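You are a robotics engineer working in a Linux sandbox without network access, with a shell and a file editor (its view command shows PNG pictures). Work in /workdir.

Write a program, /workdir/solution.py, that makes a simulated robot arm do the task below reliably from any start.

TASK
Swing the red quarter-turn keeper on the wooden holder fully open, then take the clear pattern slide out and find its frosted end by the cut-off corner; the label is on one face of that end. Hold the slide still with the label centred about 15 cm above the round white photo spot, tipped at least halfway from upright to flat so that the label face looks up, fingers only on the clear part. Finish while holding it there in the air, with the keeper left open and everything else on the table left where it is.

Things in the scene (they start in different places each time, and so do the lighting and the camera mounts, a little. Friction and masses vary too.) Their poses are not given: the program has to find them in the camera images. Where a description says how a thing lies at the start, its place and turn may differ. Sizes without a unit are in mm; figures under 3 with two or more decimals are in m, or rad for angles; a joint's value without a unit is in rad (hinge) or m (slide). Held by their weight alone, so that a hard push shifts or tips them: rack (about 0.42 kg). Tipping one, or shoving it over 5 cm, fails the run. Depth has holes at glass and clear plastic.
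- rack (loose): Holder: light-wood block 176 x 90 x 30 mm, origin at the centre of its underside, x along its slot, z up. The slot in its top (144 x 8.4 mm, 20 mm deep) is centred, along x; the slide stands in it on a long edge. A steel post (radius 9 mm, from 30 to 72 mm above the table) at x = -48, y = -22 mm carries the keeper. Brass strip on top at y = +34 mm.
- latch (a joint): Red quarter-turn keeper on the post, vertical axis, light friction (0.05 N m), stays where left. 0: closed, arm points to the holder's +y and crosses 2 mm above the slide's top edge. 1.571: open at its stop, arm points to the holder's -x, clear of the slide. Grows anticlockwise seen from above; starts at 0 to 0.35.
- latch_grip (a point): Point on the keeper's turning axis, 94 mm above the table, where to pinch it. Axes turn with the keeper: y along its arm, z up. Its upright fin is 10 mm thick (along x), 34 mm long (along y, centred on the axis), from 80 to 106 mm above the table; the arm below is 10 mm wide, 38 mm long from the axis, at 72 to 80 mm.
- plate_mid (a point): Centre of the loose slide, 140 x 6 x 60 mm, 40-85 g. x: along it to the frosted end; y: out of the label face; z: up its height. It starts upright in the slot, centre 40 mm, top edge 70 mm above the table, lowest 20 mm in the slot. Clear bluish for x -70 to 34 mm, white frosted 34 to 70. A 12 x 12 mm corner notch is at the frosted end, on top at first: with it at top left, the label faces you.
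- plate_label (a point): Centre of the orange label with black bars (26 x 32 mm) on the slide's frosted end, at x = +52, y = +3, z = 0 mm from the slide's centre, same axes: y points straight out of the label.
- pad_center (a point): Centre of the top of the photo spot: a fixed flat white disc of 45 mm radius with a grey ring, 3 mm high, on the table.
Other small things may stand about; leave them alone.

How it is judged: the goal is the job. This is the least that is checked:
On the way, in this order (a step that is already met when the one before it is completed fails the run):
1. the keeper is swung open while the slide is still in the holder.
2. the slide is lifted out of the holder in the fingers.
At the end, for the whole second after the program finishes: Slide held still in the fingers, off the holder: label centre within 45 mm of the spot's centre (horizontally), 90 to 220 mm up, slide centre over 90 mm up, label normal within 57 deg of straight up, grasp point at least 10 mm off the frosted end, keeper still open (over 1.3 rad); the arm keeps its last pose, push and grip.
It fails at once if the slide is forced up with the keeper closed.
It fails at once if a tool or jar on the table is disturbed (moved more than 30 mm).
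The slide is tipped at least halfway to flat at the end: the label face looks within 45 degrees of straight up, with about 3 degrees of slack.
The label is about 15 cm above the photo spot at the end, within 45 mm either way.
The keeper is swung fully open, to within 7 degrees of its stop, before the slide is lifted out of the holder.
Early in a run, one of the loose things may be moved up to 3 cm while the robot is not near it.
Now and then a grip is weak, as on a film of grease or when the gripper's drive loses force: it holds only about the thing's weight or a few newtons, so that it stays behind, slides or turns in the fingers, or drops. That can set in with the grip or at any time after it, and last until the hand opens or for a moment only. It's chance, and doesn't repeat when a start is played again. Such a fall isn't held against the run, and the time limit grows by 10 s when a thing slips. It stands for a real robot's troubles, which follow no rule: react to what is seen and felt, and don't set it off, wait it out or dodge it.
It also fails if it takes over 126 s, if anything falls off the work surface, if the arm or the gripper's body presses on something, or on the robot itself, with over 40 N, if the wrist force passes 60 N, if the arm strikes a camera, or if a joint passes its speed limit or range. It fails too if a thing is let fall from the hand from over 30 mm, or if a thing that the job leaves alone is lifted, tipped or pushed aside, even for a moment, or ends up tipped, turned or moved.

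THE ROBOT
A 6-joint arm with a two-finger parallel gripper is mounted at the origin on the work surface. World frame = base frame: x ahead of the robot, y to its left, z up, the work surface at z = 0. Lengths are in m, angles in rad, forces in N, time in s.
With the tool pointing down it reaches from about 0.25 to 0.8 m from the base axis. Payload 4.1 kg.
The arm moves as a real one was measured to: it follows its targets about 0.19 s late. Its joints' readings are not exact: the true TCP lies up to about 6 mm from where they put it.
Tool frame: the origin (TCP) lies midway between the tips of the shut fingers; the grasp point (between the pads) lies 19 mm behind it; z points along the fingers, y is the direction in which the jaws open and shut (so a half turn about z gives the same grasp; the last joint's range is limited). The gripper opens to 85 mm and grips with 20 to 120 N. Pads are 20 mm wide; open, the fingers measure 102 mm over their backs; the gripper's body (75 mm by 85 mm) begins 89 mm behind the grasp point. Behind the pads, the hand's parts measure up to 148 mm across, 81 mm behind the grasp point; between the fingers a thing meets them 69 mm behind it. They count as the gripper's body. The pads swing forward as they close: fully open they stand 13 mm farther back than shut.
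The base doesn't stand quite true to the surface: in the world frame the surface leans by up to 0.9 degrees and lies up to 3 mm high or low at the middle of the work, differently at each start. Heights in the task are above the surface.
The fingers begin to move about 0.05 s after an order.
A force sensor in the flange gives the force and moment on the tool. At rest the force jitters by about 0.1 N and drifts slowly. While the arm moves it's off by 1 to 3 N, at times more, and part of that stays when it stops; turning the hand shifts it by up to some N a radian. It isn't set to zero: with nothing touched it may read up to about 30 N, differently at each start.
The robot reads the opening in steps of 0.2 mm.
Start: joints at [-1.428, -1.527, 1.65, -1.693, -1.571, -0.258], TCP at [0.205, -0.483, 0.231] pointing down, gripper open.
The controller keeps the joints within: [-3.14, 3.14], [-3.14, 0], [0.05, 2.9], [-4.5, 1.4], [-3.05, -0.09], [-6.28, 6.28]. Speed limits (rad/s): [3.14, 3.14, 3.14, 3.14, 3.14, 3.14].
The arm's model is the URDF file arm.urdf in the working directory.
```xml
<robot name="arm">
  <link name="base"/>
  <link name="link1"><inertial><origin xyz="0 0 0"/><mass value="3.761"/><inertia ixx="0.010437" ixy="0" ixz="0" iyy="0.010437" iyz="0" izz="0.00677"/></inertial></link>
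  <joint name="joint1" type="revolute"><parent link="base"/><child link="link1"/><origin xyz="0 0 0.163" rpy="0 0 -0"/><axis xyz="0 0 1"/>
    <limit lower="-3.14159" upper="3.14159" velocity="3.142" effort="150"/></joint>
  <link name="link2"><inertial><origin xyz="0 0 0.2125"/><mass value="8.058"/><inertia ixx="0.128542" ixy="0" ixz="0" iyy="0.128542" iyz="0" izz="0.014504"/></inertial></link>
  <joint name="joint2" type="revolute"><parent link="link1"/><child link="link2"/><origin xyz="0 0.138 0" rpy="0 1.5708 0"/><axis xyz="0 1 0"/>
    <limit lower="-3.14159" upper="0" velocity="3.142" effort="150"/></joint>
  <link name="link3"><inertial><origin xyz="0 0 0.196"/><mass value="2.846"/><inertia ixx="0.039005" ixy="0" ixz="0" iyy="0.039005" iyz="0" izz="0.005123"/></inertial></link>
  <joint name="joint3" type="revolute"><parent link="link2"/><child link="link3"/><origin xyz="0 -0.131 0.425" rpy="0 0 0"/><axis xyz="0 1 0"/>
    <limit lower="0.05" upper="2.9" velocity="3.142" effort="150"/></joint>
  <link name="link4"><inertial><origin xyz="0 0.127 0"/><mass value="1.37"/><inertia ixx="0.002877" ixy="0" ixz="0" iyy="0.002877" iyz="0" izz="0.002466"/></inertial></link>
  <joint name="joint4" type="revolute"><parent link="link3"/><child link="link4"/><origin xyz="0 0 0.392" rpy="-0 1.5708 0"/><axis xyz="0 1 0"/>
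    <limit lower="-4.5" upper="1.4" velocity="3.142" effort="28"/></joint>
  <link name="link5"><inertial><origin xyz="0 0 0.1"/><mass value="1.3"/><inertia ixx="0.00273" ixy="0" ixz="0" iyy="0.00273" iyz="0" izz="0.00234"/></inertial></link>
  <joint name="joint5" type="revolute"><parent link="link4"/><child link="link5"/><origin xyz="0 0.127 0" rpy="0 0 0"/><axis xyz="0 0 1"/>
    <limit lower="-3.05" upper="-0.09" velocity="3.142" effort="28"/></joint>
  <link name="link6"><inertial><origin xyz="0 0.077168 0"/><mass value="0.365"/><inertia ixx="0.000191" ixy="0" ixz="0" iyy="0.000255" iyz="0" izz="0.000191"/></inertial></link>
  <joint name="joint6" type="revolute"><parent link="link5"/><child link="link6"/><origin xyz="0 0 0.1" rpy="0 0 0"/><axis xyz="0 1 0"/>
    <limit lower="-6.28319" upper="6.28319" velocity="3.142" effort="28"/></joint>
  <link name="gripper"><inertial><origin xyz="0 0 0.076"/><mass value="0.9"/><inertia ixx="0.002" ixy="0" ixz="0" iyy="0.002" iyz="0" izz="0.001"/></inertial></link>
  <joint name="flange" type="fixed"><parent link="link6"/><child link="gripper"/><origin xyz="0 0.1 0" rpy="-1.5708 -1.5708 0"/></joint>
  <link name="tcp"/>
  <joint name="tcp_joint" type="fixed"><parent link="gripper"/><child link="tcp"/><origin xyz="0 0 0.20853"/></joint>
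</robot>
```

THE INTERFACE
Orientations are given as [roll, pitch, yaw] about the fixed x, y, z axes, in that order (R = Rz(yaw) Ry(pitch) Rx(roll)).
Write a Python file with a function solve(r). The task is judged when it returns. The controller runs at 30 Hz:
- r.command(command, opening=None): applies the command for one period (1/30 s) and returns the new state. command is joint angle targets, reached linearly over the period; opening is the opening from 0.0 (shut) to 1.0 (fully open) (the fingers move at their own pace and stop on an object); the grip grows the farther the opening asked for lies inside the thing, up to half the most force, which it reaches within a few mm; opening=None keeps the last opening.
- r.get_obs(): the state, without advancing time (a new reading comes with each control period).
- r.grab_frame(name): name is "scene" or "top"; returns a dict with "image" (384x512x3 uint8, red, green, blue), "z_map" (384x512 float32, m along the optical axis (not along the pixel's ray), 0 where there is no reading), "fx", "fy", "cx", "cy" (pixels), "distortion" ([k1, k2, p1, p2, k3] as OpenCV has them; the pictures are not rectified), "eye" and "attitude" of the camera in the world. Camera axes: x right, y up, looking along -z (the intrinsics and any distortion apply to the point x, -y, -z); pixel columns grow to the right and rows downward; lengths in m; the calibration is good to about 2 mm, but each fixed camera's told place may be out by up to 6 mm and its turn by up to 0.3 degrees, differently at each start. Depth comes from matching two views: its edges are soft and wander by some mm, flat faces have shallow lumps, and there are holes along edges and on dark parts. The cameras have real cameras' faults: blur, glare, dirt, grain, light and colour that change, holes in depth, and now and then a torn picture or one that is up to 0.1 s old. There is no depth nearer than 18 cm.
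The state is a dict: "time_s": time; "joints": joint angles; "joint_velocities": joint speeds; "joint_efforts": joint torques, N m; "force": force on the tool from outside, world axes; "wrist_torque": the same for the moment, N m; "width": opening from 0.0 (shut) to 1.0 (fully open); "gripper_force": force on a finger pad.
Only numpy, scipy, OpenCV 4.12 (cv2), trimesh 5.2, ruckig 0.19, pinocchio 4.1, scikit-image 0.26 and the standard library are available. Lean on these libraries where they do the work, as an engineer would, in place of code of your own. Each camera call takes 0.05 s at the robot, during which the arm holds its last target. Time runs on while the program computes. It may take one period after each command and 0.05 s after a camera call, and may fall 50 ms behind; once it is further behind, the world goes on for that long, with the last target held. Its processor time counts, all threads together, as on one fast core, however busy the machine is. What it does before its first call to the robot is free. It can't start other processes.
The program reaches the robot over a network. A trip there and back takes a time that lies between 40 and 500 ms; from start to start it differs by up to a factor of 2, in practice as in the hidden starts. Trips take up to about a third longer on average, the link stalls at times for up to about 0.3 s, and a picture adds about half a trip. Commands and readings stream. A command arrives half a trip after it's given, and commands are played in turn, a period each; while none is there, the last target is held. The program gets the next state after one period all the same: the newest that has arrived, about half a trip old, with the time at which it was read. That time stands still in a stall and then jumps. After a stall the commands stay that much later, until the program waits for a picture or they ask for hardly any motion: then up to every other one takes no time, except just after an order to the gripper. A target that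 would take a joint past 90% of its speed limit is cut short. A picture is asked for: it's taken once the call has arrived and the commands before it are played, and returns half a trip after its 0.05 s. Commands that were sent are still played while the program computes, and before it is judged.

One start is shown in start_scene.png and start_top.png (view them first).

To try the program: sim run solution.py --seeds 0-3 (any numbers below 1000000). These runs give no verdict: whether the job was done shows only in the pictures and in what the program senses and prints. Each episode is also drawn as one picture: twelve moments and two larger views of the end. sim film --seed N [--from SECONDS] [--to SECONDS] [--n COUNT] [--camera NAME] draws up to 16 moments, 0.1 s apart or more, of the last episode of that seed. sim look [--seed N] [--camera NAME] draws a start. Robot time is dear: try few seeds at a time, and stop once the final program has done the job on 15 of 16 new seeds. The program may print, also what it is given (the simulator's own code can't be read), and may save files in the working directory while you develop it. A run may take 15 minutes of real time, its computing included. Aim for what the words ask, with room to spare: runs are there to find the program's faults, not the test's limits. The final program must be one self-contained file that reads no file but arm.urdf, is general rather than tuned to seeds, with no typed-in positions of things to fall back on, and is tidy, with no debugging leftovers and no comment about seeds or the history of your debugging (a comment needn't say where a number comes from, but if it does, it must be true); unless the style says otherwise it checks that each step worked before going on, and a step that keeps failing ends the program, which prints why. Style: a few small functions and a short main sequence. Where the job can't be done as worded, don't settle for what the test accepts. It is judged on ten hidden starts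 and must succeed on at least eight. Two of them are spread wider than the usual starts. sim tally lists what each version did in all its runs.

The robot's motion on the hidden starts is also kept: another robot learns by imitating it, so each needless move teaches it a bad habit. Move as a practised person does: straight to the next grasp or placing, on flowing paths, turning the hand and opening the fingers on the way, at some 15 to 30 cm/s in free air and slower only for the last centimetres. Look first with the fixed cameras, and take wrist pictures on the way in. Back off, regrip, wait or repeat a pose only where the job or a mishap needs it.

View /workdir/start_scene.png

View /workdir/start_top.png

```bash
cd /workdir; ls -la; cat arm.urdf | head -60; sim --help; sim run --help; sim look --help; sim film --help; nproc
```

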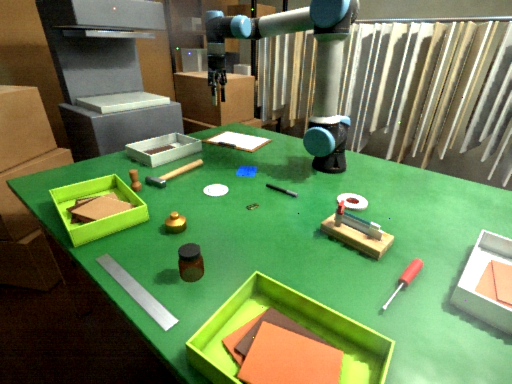

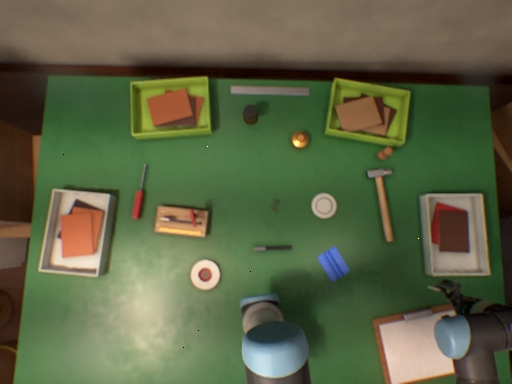

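```text
total 564
drwxr-xr-x  3 agent agent   4096 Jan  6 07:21 .
drwxr-xr-x 23 root  root    4096 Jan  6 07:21 ..
-rw-r--r--  1 agent agent   2854 Jan  1  1970 arm.urdf
drwxr-xr-x  2 agent agent   4096 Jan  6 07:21 pics
-rw-r--r--  1 agent agent 325758 Jan  1  1970 start_scene.png
-rw-r--r--  1 agent agent 232100 Jan  1  1970 start_top.png
<robot name="arm">
  <link name="base"/>
  <link name="link1"><inertial><origin xyz="0 0 0"/><mass value="3.761"/><inertia ixx="0.010437" ixy="0" ixz="0" iyy="0.010437" iyz="0" izz="0.00677"/></inertial></link>
  <joint name="joint1" type="revolute"><parent link="base"/><child link="link1"/><origin xyz="0 0 0.163" rpy="0 0 -0"/><axis xyz="0 0 1"/>
    <limit lower="-3.14159" upper="3.14159" velocity="3.142" effort="150"/></joint>
  <link name="link2"><inertial><origin xyz="0 0 0.2125"/><mass value="8.058"/><inertia ixx="0.128542" ixy="0" ixz="0" iyy="0.128542" iyz="0" izz="0.014504"/></inertial></link>
  <joint name="joint2" type="revolute"><parent link="link1"/><child link="link2"/><origin xyz="0 0.138 0" rpy="0 1.5708 0"/><axis xyz="0 1 0"/>
    <limit lower="-3.14159" upper="0" velocity="3.142" effort="150"/></joint>
  <link name="link3"><inertial><origin xyz="0 0 0.196"/><mass value="2.846"/><inertia ixx="0.039005" ixy="0" ixz="0" iyy="0.039005" iyz="0" izz="0.005123"/></inertial></link>
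  <joint name="joint3" type="revolute"><parent link="link2"/><child link="link3"/><origin xyz="0 -0.131 0.425" rpy="0 0 0"/><axis xyz="0 1 0"/>
    <limit lower="0.05" upper="2.9" velocity="3.142" effort="150"/></joint>
  <link name="link4"><inertial><origin xyz="0 0.127 0"/><mass value="1.37"/><inertia ixx="0.002877" ixy="0" ixz="0" iyy="0.002877" iyz="0" izz="0.002466"/></inertial></link>
  <joint name="joint4" type="revolute"><parent link="link3"/><child link="link4"/><origin xyz="0 0 0.392" rpy="-0 1.5708 0"/><axis xyz="0 1 0"/>
    <limit lower="-4.5" upper="1.4" velocity="3.142" effort="28"/></joint>
  <link name="link5"><inertial><origin xyz="0 0 0.1"/><mass value="1.3"/><inertia ixx="0.00273" ixy="0" ixz="0" iyy="0.00273" iyz="0" izz="0.00234"/></inertial></link>
  <joint name="joint5" type="revolute"><parent link="link4"/><child link="link5"/><origin xyz="0 0.127 0" rpy="0 0 0"/><axis xyz="0 0 1"/>
    <limit lower="-3.05" upper="-0.09" velocity="3.142" effort="28"/></joint>
  <link name="link6"><inertial><origin xyz="0 0.077168 0"/><mass value="0.365"/><inertia ixx="0.000191" ixy="0" ixz="0" iyy="0.000255" iyz="0" izz="0.000191"/></inertial></link>
  <joint name="joint6" type="revolute"><parent link="link5"/><child link="link6"/><origin xyz="0 0 0.1" rpy="0 0 0"/><axis xyz="0 1 0"/>
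    <limit lower="-6.28319" upper="6.28319" velocity="3.142" effort="28"/></joint>
  <link name="gripper"><inertial><origin xyz="0 0 0.076"/><mass value="0.9"/><inertia ixx="0.002" ixy="0" ixz="0" iyy="0.002" iyz="0" izz="0.001"/></inertial></link>
  <joint name="flange" type="fixed"><parent link="link6"/><child link="gripper"/><origin xyz="0 0.1 0" rpy="-1.5708 -1.5708 0"/></joint>
  <link name="tcp"/>
  <joint name="tcp_joint" type="fixed"><parent link="gripper"/><child link="tcp"/><origin xyz="0 0 0.20853"/></joint>
</robot>usage: sim [-h] {run,look,film,tally} ...

positional arguments:
  {run,look,film,tally}

options:
  -h, --help            show this help message and exit
usage: sim run [-h] [--seeds SEEDS] [--film] program

positional arguments:
  program

options:
  -h, --help     show this help message and exit
  --seeds SEEDS
  --film
usage: sim look [-h] [--seed SEED] [--camera CAMERA]

options:
  -h, --help       show this help message and exit
  --seed SEED
  --camera CAMERA
usage: sim film [-h] [--seed SEED] [--from START] [--to STOP] [--n N]
                [--camera CAMERA]

options:
  -h, --help       show this help message and exit
  --seed SEED
  --from START
  --to STOP
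  --n N
  --camera CAMERA
4
```

```bash
cd /workdir; ls pics; for s in 1 2 3; do sim look --seed $s; done; sim look --seed 4 --camera top; ls -la pics; sim tally; python -c "import matplotlib; print(matplotlib.__version__)"
```

```text
picture: /workdir/pics/look_1.png
picture: /workdir/pics/look_2.png
picture: /workdir/pics/look_3.png
picture: /workdir/pics/look_4.png
total 1004
drwxr-xr-x 2 agent agent   4096 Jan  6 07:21 .
drwxr-xr-x 3 agent agent   4096 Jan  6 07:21 ..
-rw-r--r-- 1 agent agent 250617 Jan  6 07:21 look_1.png
-rw-r--r-- 1 agent agent 256122 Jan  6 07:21 look_2.png
-rw-r--r-- 1 agent agent 271445 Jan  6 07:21 look_3.png
-rw-r--r-- 1 agent agent 233453 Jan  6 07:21 look_4.png
no runs yet
Traceback (most recent call last):
  File "<string>", line 1, in <module>
    import matplotlib; print(matplotlib.__version__)
    ^^^^^^^^^^^^^^^^^
ModuleNotFoundError: No module named 'matplotlib'
```

View /workdir/pics/look_1.png

View /workdir/pics/look_2.png

View /workdir/pics/look_3.png

View /workdir/pics/look_4.png

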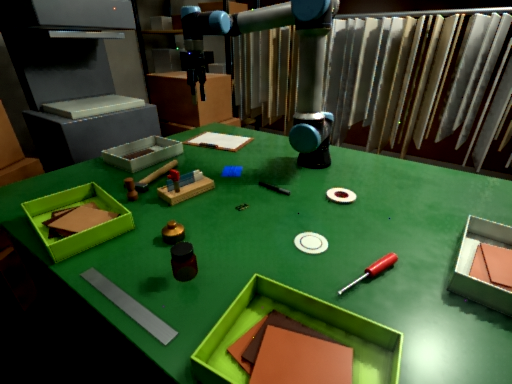

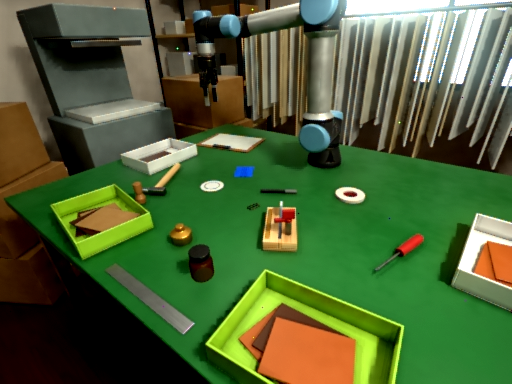

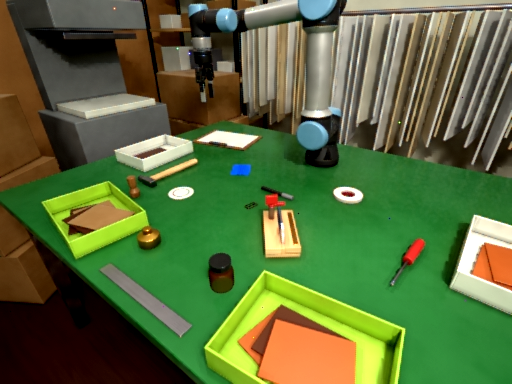

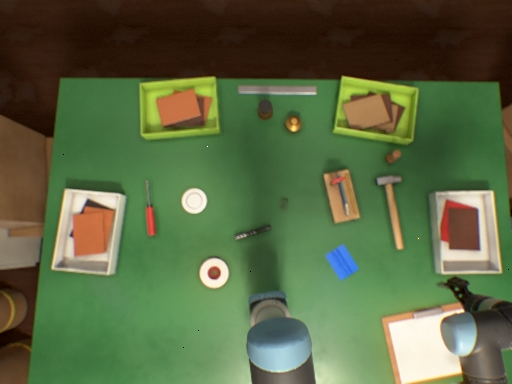

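```bash
cd /workdir; mkdir -p data; cat > collect.py <<'E'
import pickle, time, os, numpy as np
def solve(r):
    out={'top':[], 'scene':[]}
    o=r.get_obs(); print(o)
    for i in range(3):
        for n in ('top','scene'):
            out[n].append(r.grab_frame(n)); print(n, r.get_obs()['time_s'])
    for n in out:
        print({k:v for k,v in out[n][0].items() if k not in('image','z_map')})
    k=len(os.listdir('/workdir/data'))
    fn='/workdir/data/d_%d.pkl'%(time.time()*1000)
    pickle.dump(out,open(fn,'wb')); print(fn)
E
time sim run collect.py --seeds 0-1; ls data pics
```

```text
seed 0: ran (4.61 s)
  peaks (forces smoothed over 0.04 s; joint_speed as a share of its limit): {'wrist_N': 0.03, 'joint_speed': 0.0}
  printed:
    {'time_s': 0.0, 'joints': array([-1.428108, -1.527096,  1.649604, -1.6932  , -1.5708  , -0.258108]), 'joint_velocities': array([ 4.12142692e-04, -6.22638698e-04, -1.56884871e-03, -6.85242029e-04,
           -1.35019991e-03, -2.87472087e-06]), 'joint_efforts': array([-1.47086426e-01, -2.47520554e+01, -2.29648344e+01, -2.51692185e+00,
           -9.77419711e-03,  2.20904197e-03]), 'force': array([  4.80582365,   8.70653022, -14.54961175]), 'wrist_torque': array([ 0.27606923, -0.0287079 ,  0.0752378 ]), 'gripper_force': 0.0, 'width': 1.0007259953161591}
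    top 0.375
    scene 0.9333
    top 1.5
    scene 2.025
    top 2.5833
    scene 3.0917
    {'fx': 345.12, 'fy': 344.74666666666667, 'cx': 263.21733333333333, 'cy': 191.98, 'distortion': array([-5.457e-02,  6.415e-02,  2.800e-04, -1.000e-05, -2.073e-02]), 'eye': array([0.37249671, 0.0178739 , 1.21745777]), 'attitude': array([ 0.12674743,  0.00638251, -1.57812898])}
    {'fx': 278.592, 'fy': 278.592, 'cx': 259.24399999999997, 'cy': 194.86, 'distortion': array([0., 0., 0., 0., 0.]), 'eye': array([1.09992393, 0.47277101, 0.51392009]), 'attitude': array([ 1.03628367, -0.01548818,  2.20872195])}
    /workdir/data/d_1799220136638.pkl
seed 1: ran (6.73 s)
  peaks (forces smoothed over 0.04 s; joint_speed as a share of its limit): {'wrist_N': 0.02, 'joint_speed': 0.0}
  printed:
    {'time_s': 0.0, 'joints': array([-1.428096, -1.527096,  1.649604, -1.6932  , -1.5708  , -0.258096]), 'joint_velocities': array([-0.00042693,  0.00036099, -0.00159798,  0.00024824,  0.0017552 ,
            0.00137926]), 'joint_efforts': array([ 3.09894873e-01, -2.50581312e+01, -2.29277341e+01, -2.50303594e+00,
            1.86461352e-02,  5.06622567e-03]), 'force': array([ 1.15004816, -8.67825948, -3.76201486]), 'wrist_torque': array([0.02778083, 0.00803487, 0.00864507]), 'gripper_force': 0.0, 'width': 1.0007259953161591}
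    top 0.6
    scene 1.5583
    top 2.4583
    scene 3.4167
    top 4.25
    scene 5.1667
    {'fx': 345.12, 'fy': 344.74666666666667, 'cx': 263.21733333333333, 'cy': 191.98, 'distortion': array([-5.457e-02,  6.415e-02,  2.800e-04, -1.000e-05, -2.073e-02]), 'eye': array([0.37004298, 0.03962838, 1.23761046]), 'attitude': array([ 0.12373839,  0.00237073, -1.59084794])}
    {'fx': 278.592, 'fy': 278.592, 'cx': 259.24399999999997, 'cy': 194.86, 'distortion': array([0., 0., 0., 0., 0.]), 'eye': array([1.10835187, 0.45601452, 0.46147601]), 'attitude': array([ 1.0753591 , -0.01397786,  2.17197658])}
    /workdir/data/d_1799220137393.pkl
2 run
data:
d_1799220136638.pkl
d_1799220137393.pkl

pics:
look_1.png
look_2.png
look_3.png
look_4.png

real	0m10.028s
user	0m0.029s
sys	0m0.008s
```

```bash
cd /workdir; cat > collect.py <<'E'
import pickle, time, os, numpy as np
def solve(r):
    out={'top':[], 'scene':[]}
    for i in range(2):
        for n in ('top','scene'):
            out[n].append(r.grab_frame(n))
    fn='/workdir/data/d_%d.pkl'%(time.time()*1e6)
    pickle.dump(out,open(fn,'wb')); print(fn, r.get_obs()['time_s'])
E
mv data/d_1799220136638.pkl data/s0.pkl; mv data/d_1799220137393.pkl data/s1.pkl
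sim run collect.py --seeds 2-13 > c.log; python - <<'E'
import re,os
t=open('c.log').read()
for s,f in zip(re.findall(r'seed (\d+): ',t),re.findall(r'(/workdir/data/\S+)',t)): os.rename(f,f'data/s{s}.pkl')
E
grep -v peaks c.log | grep -v printed; ls data pics
```

```text
seed 2: ran (4.45 s)
    /workdir/data/d_1799220152161894.pkl 2.9333
seed 3: ran (3.53 s)
    /workdir/data/d_1799220151583464.pkl 2.0667
seed 4: ran (4.67 s)
    /workdir/data/d_1799220152345077.pkl 3.1083
seed 5: ran (3.66 s)
    /workdir/data/d_1799220152909441.pkl 2.2
seed 6: ran (3.5 s)
    /workdir/data/d_1799220159967680.pkl 2.05
seed 7: ran (4.01 s)
    /workdir/data/d_1799220161209864.pkl 2.4667
seed 8: ran (3.73 s)
    /workdir/data/d_1799220161072607.pkl 2.2
seed 9: ran (3.63 s)
    /workdir/data/d_1799220161092162.pkl 2.1417
seed 10: ran (3.37 s)
    /workdir/data/d_1799220168772140.pkl 1.8667
seed 11: ran (3.67 s)
    /workdir/data/d_1799220169468758.pkl 2.2
seed 12: ran (4.63 s)
    /workdir/data/d_1799220169898780.pkl 3.1
seed 13: ran (4.39 s)
    /workdir/data/d_1799220170630086.pkl 2.8833
12 run
data:
s0.pkl
s1.pkl
s10.pkl
s11.pkl
s12.pkl
s13.pkl
s2.pkl
s3.pkl
s4.pkl
s5.pkl
s6.pkl
s7.pkl
s8.pkl
s9.pkl

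pics:
look_1.png
look_2.png
look_3.png
look_4.png
```

```bash
cd /workdir; cat > v1.py <<'E'
import pickle, cv2, numpy as np
ims=[]
for s in range(14):
    d=pickle.load(open(f'data/s{s}.pkl','rb'))
    im=d['top'][0]['image'][90:310,100:420,::-1].copy()
    cv2.putText(im,str(s),(3,15),0,.5,(255,255,255)); ims.append(im)
ims+= [ims[0]*0]*2
cv2.imwrite('pics/a.png',np.vstack([np.hstack(ims[i*4:i*4+4]) for i in range(4)]))
E
python v1.py
```

View /workdir/pics/a.png

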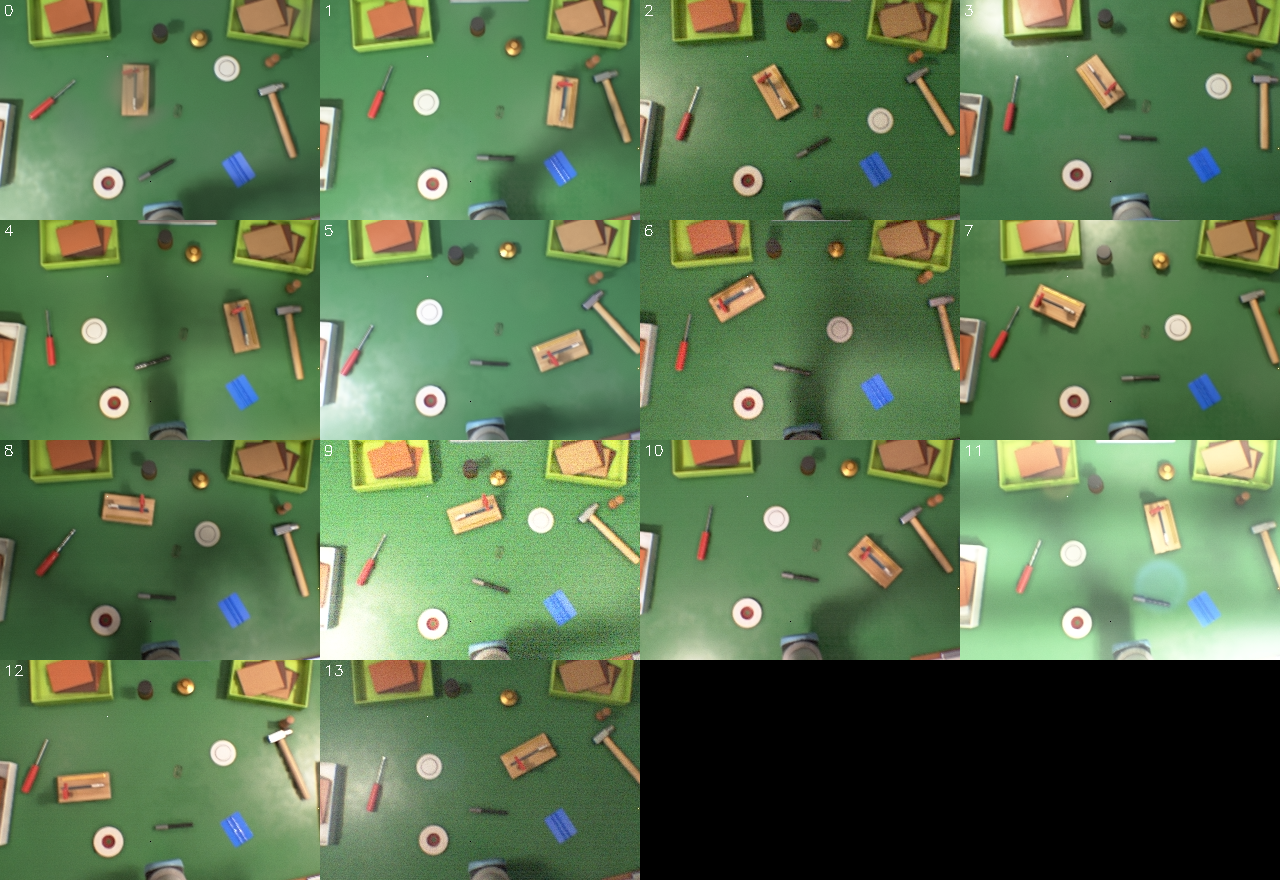

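```bash
cd /workdir; cat > v2.py <<'E'
import pickle, cv2, numpy as np, sys
from scipy.spatial.transform import Rotation as Ro
px={0:(136,90),1:(242,102),2:(136,92),3:(140,82),4:(240,106),5:(242,131),6:(96,78),7:(97,86),8:(128,70),9:(154,74),10:(235,121),11:(202,86),12:(84,127),13:(207,96)}
def R(f): return Ro.from_euler('xyz',f['attitude']).as_matrix()@np.diag([1,-1,-1])
def K(f): return np.array([[f['fx'],0,f['cx']],[0,f['fy'],f['cy']],[0,0,1]])
def proj(f,P):
    c=(np.atleast_2d(P)-f['eye'])@R(f)
    return cv2.projectPoints(c,np.zeros(3),np.zeros(3),K(f),f['distortion'])[0].reshape(-1,2)
def cloud(f):
    u,v=np.meshgrid(np.arange(512.),np.arange(384.))
    n=cv2.undistortPoints(np.stack([u,v],-1).reshape(-1,1,2),K(f),f['distortion']).reshape(384,512,2)
    ray=np.dstack([n,np.ones((384,512))])@R(f).T
    return f['eye']+ray*f['z_map'][...,None],ray
if __name__=='__main__':
  rows=[]
  for s in map(int,sys.argv[1:]):
    d=pickle.load(open(f'data/s{s}.pkl','rb'))
    t=d['top'][0]; P,ray=cloud(t); u,v=px[s]; u+=100; v+=90
    c=t['eye']+ray[v,u]*(0.03-t['eye'][2])/ray[v,u,2]; print(s,c)
    row=[]
    for n,h in(('top',40),('scene',50)):
        f=d[n][0]; P,_=cloud(f); u,v=proj(f,c)[0].astype(int)
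        im=f['image'][v-h:v+h,u-h:u+h,::-1]
        z=cv2.applyColorMap(np.clip((P[v-h:v+h,u-h:u+h,2]+.015)/.125*255,0,255).astype(np.uint8),cv2.COLORMAP_TURBO); z[f['z_map'][v-h:v+h,u-h:u+h]==0]=0
        row+=[cv2.resize(im,(400,400),interpolation=cv2.INTER_CUBIC),cv2.resize(z,(400,400),interpolation=0)]
    rows.append(np.hstack(row))
  cv2.imwrite('pics/a.png',np.vstack(rows))
E
python v2.py 0 1 2 3; cp pics/a.png pics/b.png; python v2.py 5 6 9 11
```

View /workdir/pics/b.png

View /workdir/pics/a.png

```text
0 [0.56680534 0.11894724 0.03      ]
1 [ 0.5145486  -0.23885257  0.03      ]
2 [0.56052335 0.12230293 0.03      ]
3 [0.57123982 0.13502501 0.03      ]
5 [ 0.40605206 -0.24442653  0.03      ]
6 [0.60813361 0.26118649 0.03      ]
9 [0.63283288 0.06227467 0.03      ]
11 [ 0.57439504 -0.09166305  0.03      ]
```

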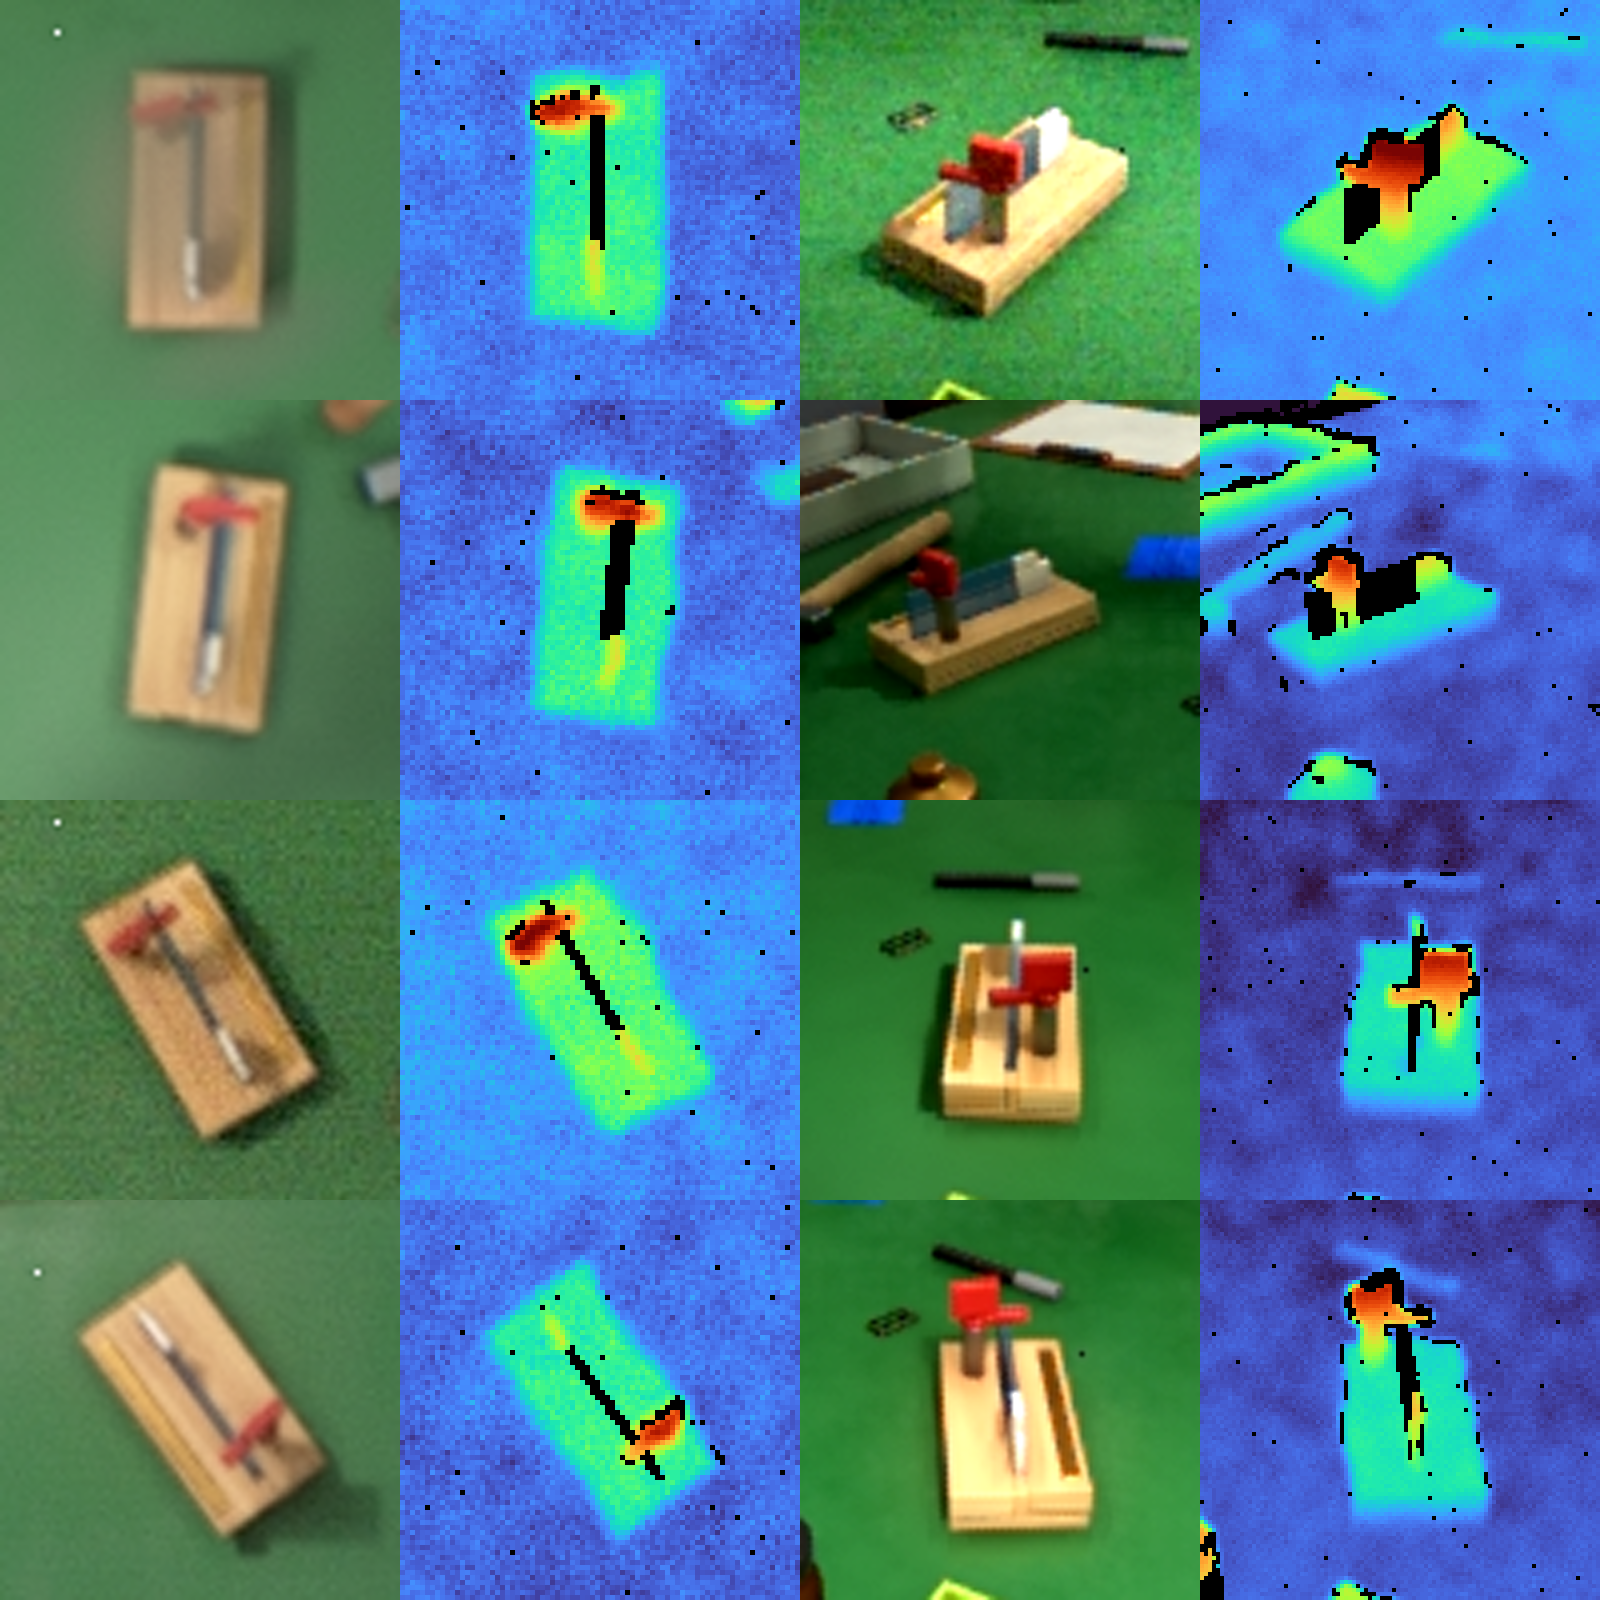

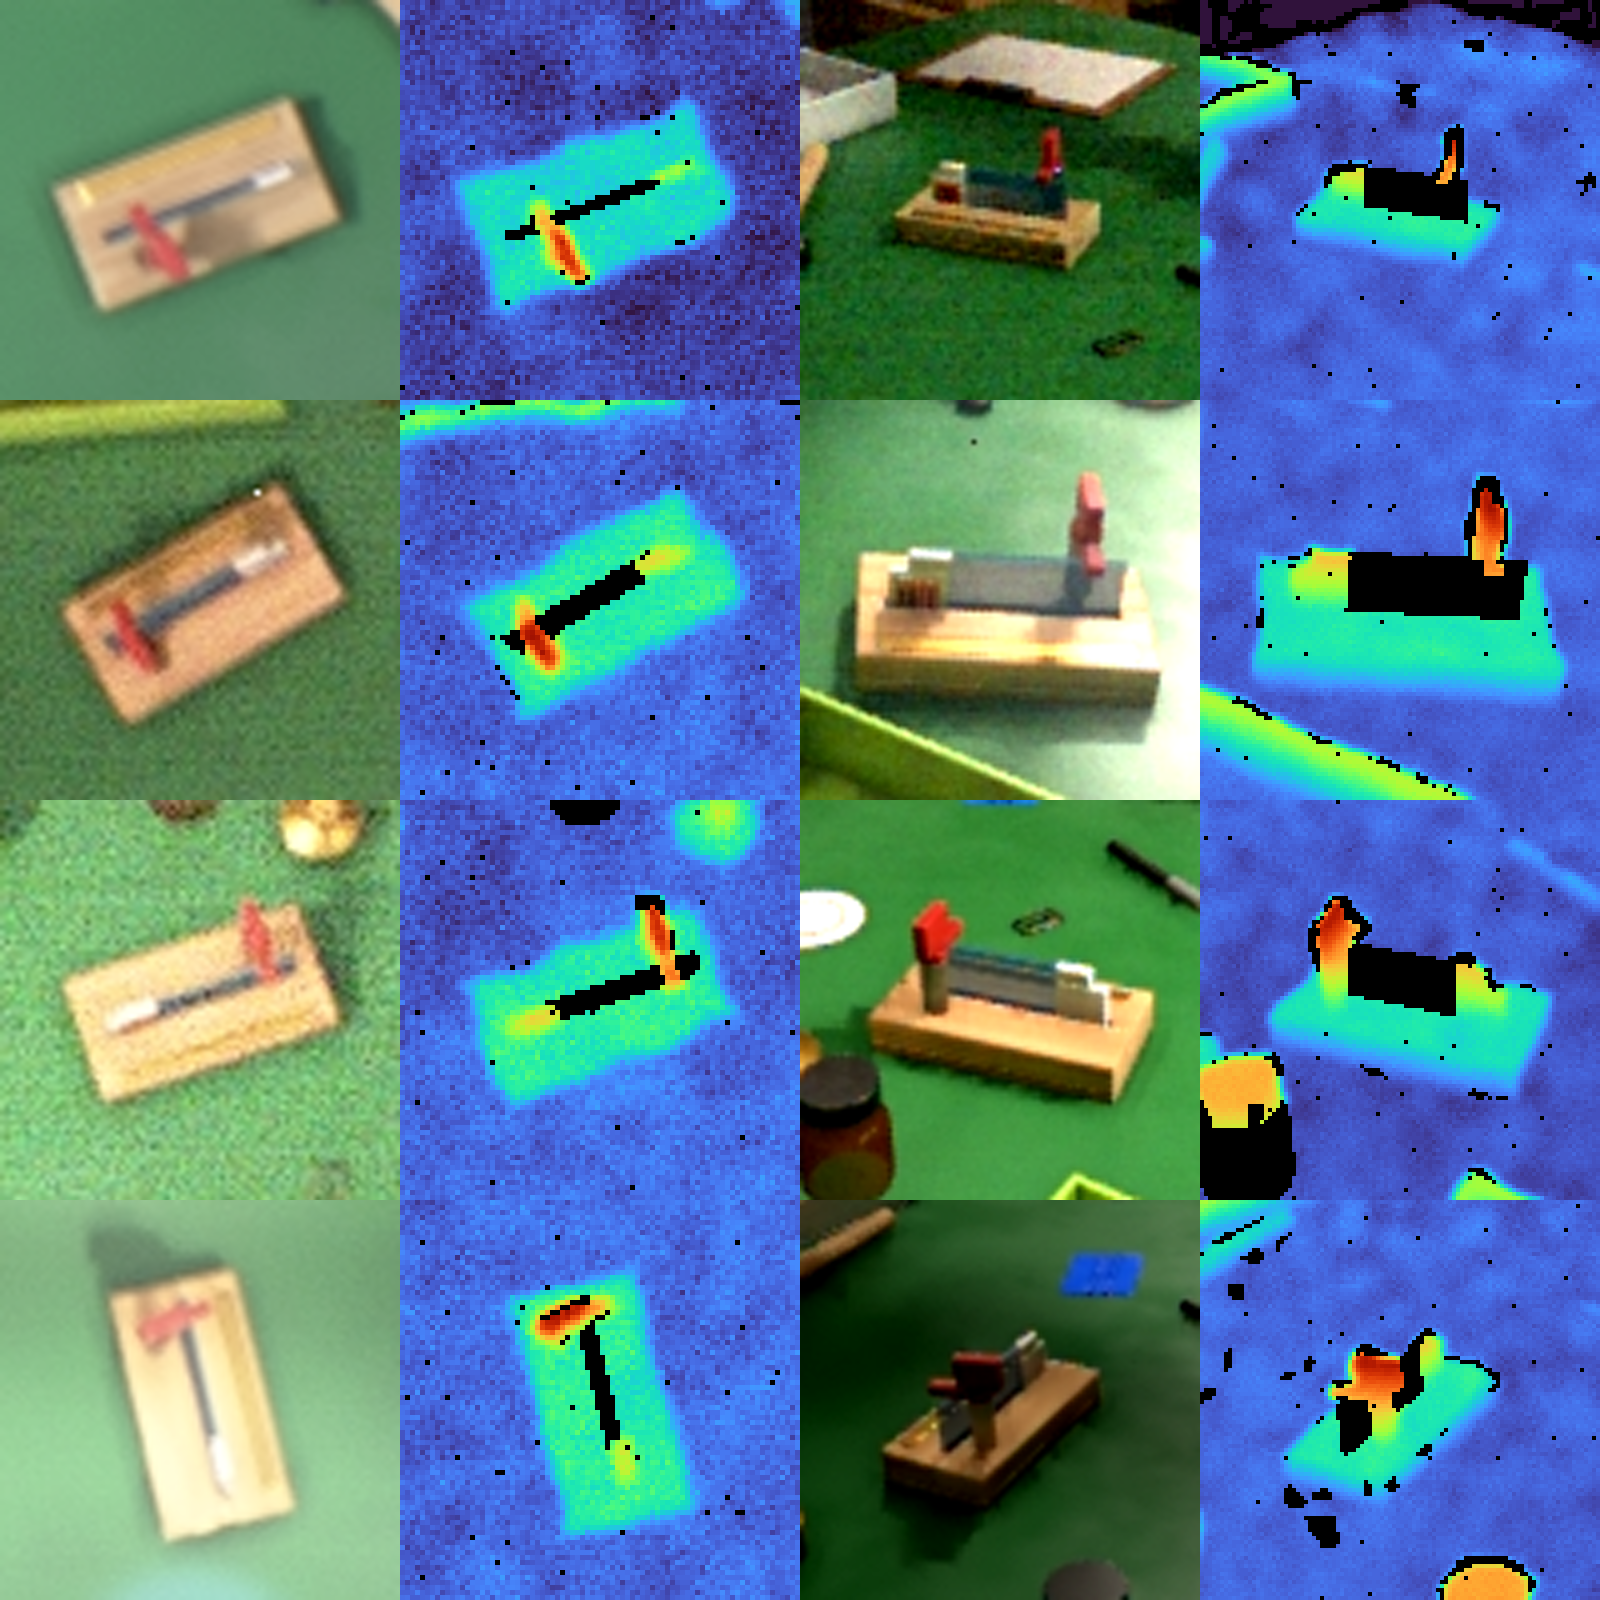

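```bash
cd /workdir; cat > per.py <<'E'
import cv2, numpy as np
from scipy import ndimage
from scipy.optimize import least_squares
from scipy.spatial.transform import Rotation

BLOCK=np.array([[x,y,z] for x in(-.088,.088) for y in(-.045,.045) for z in (0,.03)])
POST=np.array([-.048,-.022,0])
def rot_z(a): return Rotation.from_euler('z',a).as_matrix()
class View:
    def __init__(s,f,plane=None):
        s.K=np.array([[f['fx'],0,f['cx']],[0,f['fy'],f['cy']],[0,0,1]]); s.dist=np.asarray(f['distortion'],float)
        s.eye=np.asarray(f['eye'],float); s.R=Rotation.from_euler('xyz',f['attitude']).as_matrix()@np.diag([1,-1,-1])
        s.rgb=cv2.GaussianBlur(f['image'].astype(np.float32),(0,0),.7)
        h,w=f['z_map'].shape
        px=np.mgrid[:h,:w][::-1].reshape(2,-1).T.astype(np.float32)
        n=cv2.undistortPoints(px[:,None],s.K,s.dist).reshape(h,w,2)
        s.rays=np.dstack([n,np.ones((h,w))])@s.R.T
        s.xyz=s.eye+s.rays*np.where(f['z_map']>0,f['z_map'],np.nan)[...,None]
        p=s.xyz[::3,::3].reshape(-1,3); p=p[(abs(p[:,0]-.5)<.25)&(abs(p[:,1])<.45)&(abs(p[:,2])<.04)]
        A=np.c_[p[:,:2],np.ones(len(p))]; c=np.array([0,0,np.median(p[:,2])])
        for tol in(.015,.008,.005,.004):
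            k=abs(A@c-p[:,2])<tol; c=np.linalg.lstsq(A[k],p[k,2],rcond=None)[0]
        s.plane=c; s.res=np.std((A@c-p[:,2])[k])
        s.height=s.xyz[...,2]-s.xyz[...,:2]@c[:2]-c[2]
        r,g,b=np.moveaxis(s.rgb,2,0)
        s.warm=(r-g)/(r+g+20)
    def project(s,P):
        P=np.array(P,float).reshape(-1,3); P[:,2]+=P[:,:2]@s.plane[:2]+s.plane[2]
        return cv2.projectPoints((P-s.eye)@s.R,np.zeros(3),np.zeros(3),s.K,s.dist)[0].reshape(-1,2)
def sample(im,uv): return ndimage.map_coordinates(im,[uv[...,1],uv[...,0]],order=1,mode='nearest')
def place(pose,P): return np.asarray(P)@rot_z(pose[2]).T+[pose[0],pose[1],0]
def coarse(v):
    red=(v.warm>.1)&(v.height>.075)&(v.height<.12)&(np.hypot(v.xyz[...,0],v.xyz[...,1])<.9)&(v.xyz[...,0]>.1)
    lab,n=ndimage.label(red); best=(-9,None)
    p=v.xyz[(abs(v.height-.03)<.012)&(v.warm>0)][:,:2]
    for i in range(1,n+1):
        if (lab==i).sum()<4: continue
        k=v.xyz[lab==i].mean(0); near=p[np.linalg.norm(p-k[:2],axis=1)<.2]-k[:2]
        for yaw in np.radians(np.arange(0,360,3)):
            l=near@rot_z(yaw)[:2,:2]+POST[:2]+[0,.004]
            out=np.max(abs(l)-[.088,.045],axis=1)
            sc=(out<0).sum()-((out>.004)&(out<.025)).sum()
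            if sc>best[0]: best=(sc,np.r_[(k-rot_z(yaw)@(POST+[0,.004,0]))[:2],yaw])
    return best
def outline(v,pose):
    uv=v.project(place(pose,BLOCK)); hull=cv2.convexHull(uv.astype(np.float32),returnPoints=False).ravel()
    P=[];N=[]
    for a,b in zip(hull,np.roll(hull,-1)):
        d=uv[b]-uv[a]; L=np.linalg.norm(d)
        for t in np.arange(2,L-2,1.5)/L:
            P.append(BLOCK[a]+t*(BLOCK[b]-BLOCK[a])); N.append([d[1]/L,-d[0]/L])
    return np.array(P),np.array(N)
def refine(v,pose,reaches=(6,3,2)):
    for reach in reaches:
        P,N=outline(v,pose); uv=v.project(place(pose,P)); st=np.arange(-reach,reach+.01,.25)
        line=uv[:,None]+st[:,None]*N[:,None]
        i,o=sample(v.warm,line-N[:,None]),sample(v.warm,line+N[:,None])
        drop=np.where((i>-.03)&(o<0),i-o,0)
        k=drop.argmax(1); ok=(drop.max(1)>.05)&(k>0)&(k<len(st)-1)
        edge=line[np.arange(len(k)),k]
        f=lambda p:np.sum((v.project(place(p,P[ok]))-edge[ok])*N[ok],axis=1)
        s=least_squares(f,pose,loss='cauchy',f_scale=reach/4,x_scale=[.003,.003,.04]); pose=s.x
    return pose,(abs(s.fun)<1).sum()/len(P)
if __name__=='__main__':
    import pickle,time
    np.set_printoptions(precision=1,suppress=True,linewidth=200)
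    for s in range(14):
        d=pickle.load(open(f'data/s{s}.pkl','rb')); t0=time.time()
        T=[View(f) for f in d['top'][:2]]; S=[View(f) for f in d['scene'][:2]]; t1=time.time()
        sc,p0=coarse(T[0]); t2=time.time(); r=[refine(v,p0) for v in T+S]; t3=time.time()
        u=np.array([1e3,1e3,57.3])
        pl=lambda v:np.r_[v.plane[:2]*57.3,1e3*(v.plane@[.5,0,1])]
        print(s,sc,r[0][0]*u,*[(x-r[0][0])*u for x in (p0,r[1][0],r[2][0],r[3][0])],np.array([x[1] for x in r])*100,pl(T[0]),pl(S[0]))
    print(t1-t0,t2-t1,t3-t2)
E
OMP_NUM_THREADS=1 python per.py
```

```text
0 985 [566.5 124.8 178.3] [ 3.6 -3.7 -1.3] [ 1.4 -2.8 -3.1] [-7.7 -3.   0.4] [-7.7 -2.9  0.4] [50.5 47.3 68.4 65.3] [-0.   0.6  2.4] [-0.2  0.7  7.6]
1 909 [ 515.1 -244.   170.1] [ 4.2  4.3 -2.1] [ 7.6 -1.3  0. ] [ 8.  -1.7  0.1] [ 7.7 -2.2  0.2] [50.5 51.6 59.3 60.5] [-0.8  0.3  3.3] [-0.7  0.1 -2.6]
2 999 [556.9 126.7 210.9] [ 5.3 -2.9 -0.8] [ 0.1  0.1 -0.1] [ 1.5 -1.8 -0.2] [ 1.4 -1.9 -0.2] [50.  50.  68.2 68.2] [0.3 0.7 7.5] [ 0.2  0.9 -6.9]
3 955 [579.2 138.8  33.9] [-9.  -4.4  2.1] [-0.1 -0.4 -0.1] [-1.8  2.9  5. ] [-1.9  3.2  4.9] [44.9 46.1 49.5 48.4] [0.7 0.  0.3] [ 0.9  0.1 -4.3]
4 907 [ 512.4 -237.1  191.6] [5.4 6.6 0.4] [-0.1  0.   0. ] [4.2 0.3 1.8] [ 3.  -0.3  1.5] [57.3 57.3 64.8 68.6] [-0.7 -0.2 -2.6] [-0.6 -0.1  3.8]
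5 1028 [ 408.  -247.4  289.4] [-0.4  4.7 -1.4] [0.1 0.1 0.1] [3.4 1.9 1.4] [2.8 3.7 2. ] [50.5 50.5 68.6 62.9] [-0.1  0.7 -2.8] [-0.1  0.6  1.5]
6 908 [612.6 270.  301.3] [-2.5 -9.9  1.7] [  6.  -10.2  -0.1] [  0.4 -11.6  -0.9] [ -0.3 -12.    0.4] [50.6 50.6 43.8 53.5] [-0.6 -0.1  1.4] [-0.4  0.2 -1.2]
7 903 [577.2 286.8 247.3] [-5.9 -6.4 -1.2] [-0.2 -0.3 -0. ] [-5.7  1.3 -0. ] [-5.5  1.3 -0.1] [51.1 51.1 64.1 64.1] [0.5 0.6 3.9] [0.3 0.7 1.7]
8 912 [636.9 151.4  80.4] [-6.  -6.1  0.6] [ 0.3 -0.2 -0.1] [-1.2 -4.8  4.5] [-1.1 -4.8  4.7] [42.7 41.6 75.2 73.5] [-0.3 -0.1 -1.4] [-0.1 -0.3 -1.5]
9 874 [631.3  66.8 106.8] [ 3.7 -6.8  4.2] [-0.4  0.5  0.7] [-8.1 -2.5  2.5] [-8.4 -2.6  2.4] [50.  50.  66.4 68.2] [-0.6 -0.3  2.1] [-0.4 -0.1 -2.1]
10 930 [ 436.5 -243.3  227.2] [ 1.9  6.4 -2.2] [ 0.  -0.1 -0. ] [-2.5 13.2 -1.9] [-2.4 13.4 -1.8] [51.1 51.1 64.3 62.5] [-0.7  0.5 -0.6] [-0.4  0.4  1.8]
11 905 [572.  -95.4 192.8] [7.6 5.2 2.3] [-0.1  0.3 -0.5] [ 6.3  0.4 -0.5] [ 6.1  0.3 -0.2] [50.  50.  63.9 61.4] [ 0.1 -0.3  0. ] [ 0.3 -0.3 -1.3]
12 1001 [434.8 311.6 275.6] [-0.6 -5.8  0.5] [ 0.  -0.1  0.2] [-6.3 -8.7 -0.8] [-6.5 -8.8 -0.8] [50.5 50.5 64.5 64.5] [ 0.7 -0.3  0.1] [ 0.8 -0.6 -2.8]
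13 970 [ 547.2 -123.8  297.9] [-6.6 -0.4  2.1] [0.6 0.  0.4] [-15.1   1.9  -0.6] [-15.1   2.3  -0.3] [51.1 51.1 59.  59. ] [-0.4  0.2  2.9] [-0.3  0.2 -0.3]
0.1159067153930664 0.04700756072998047 0.09180951118469238
```

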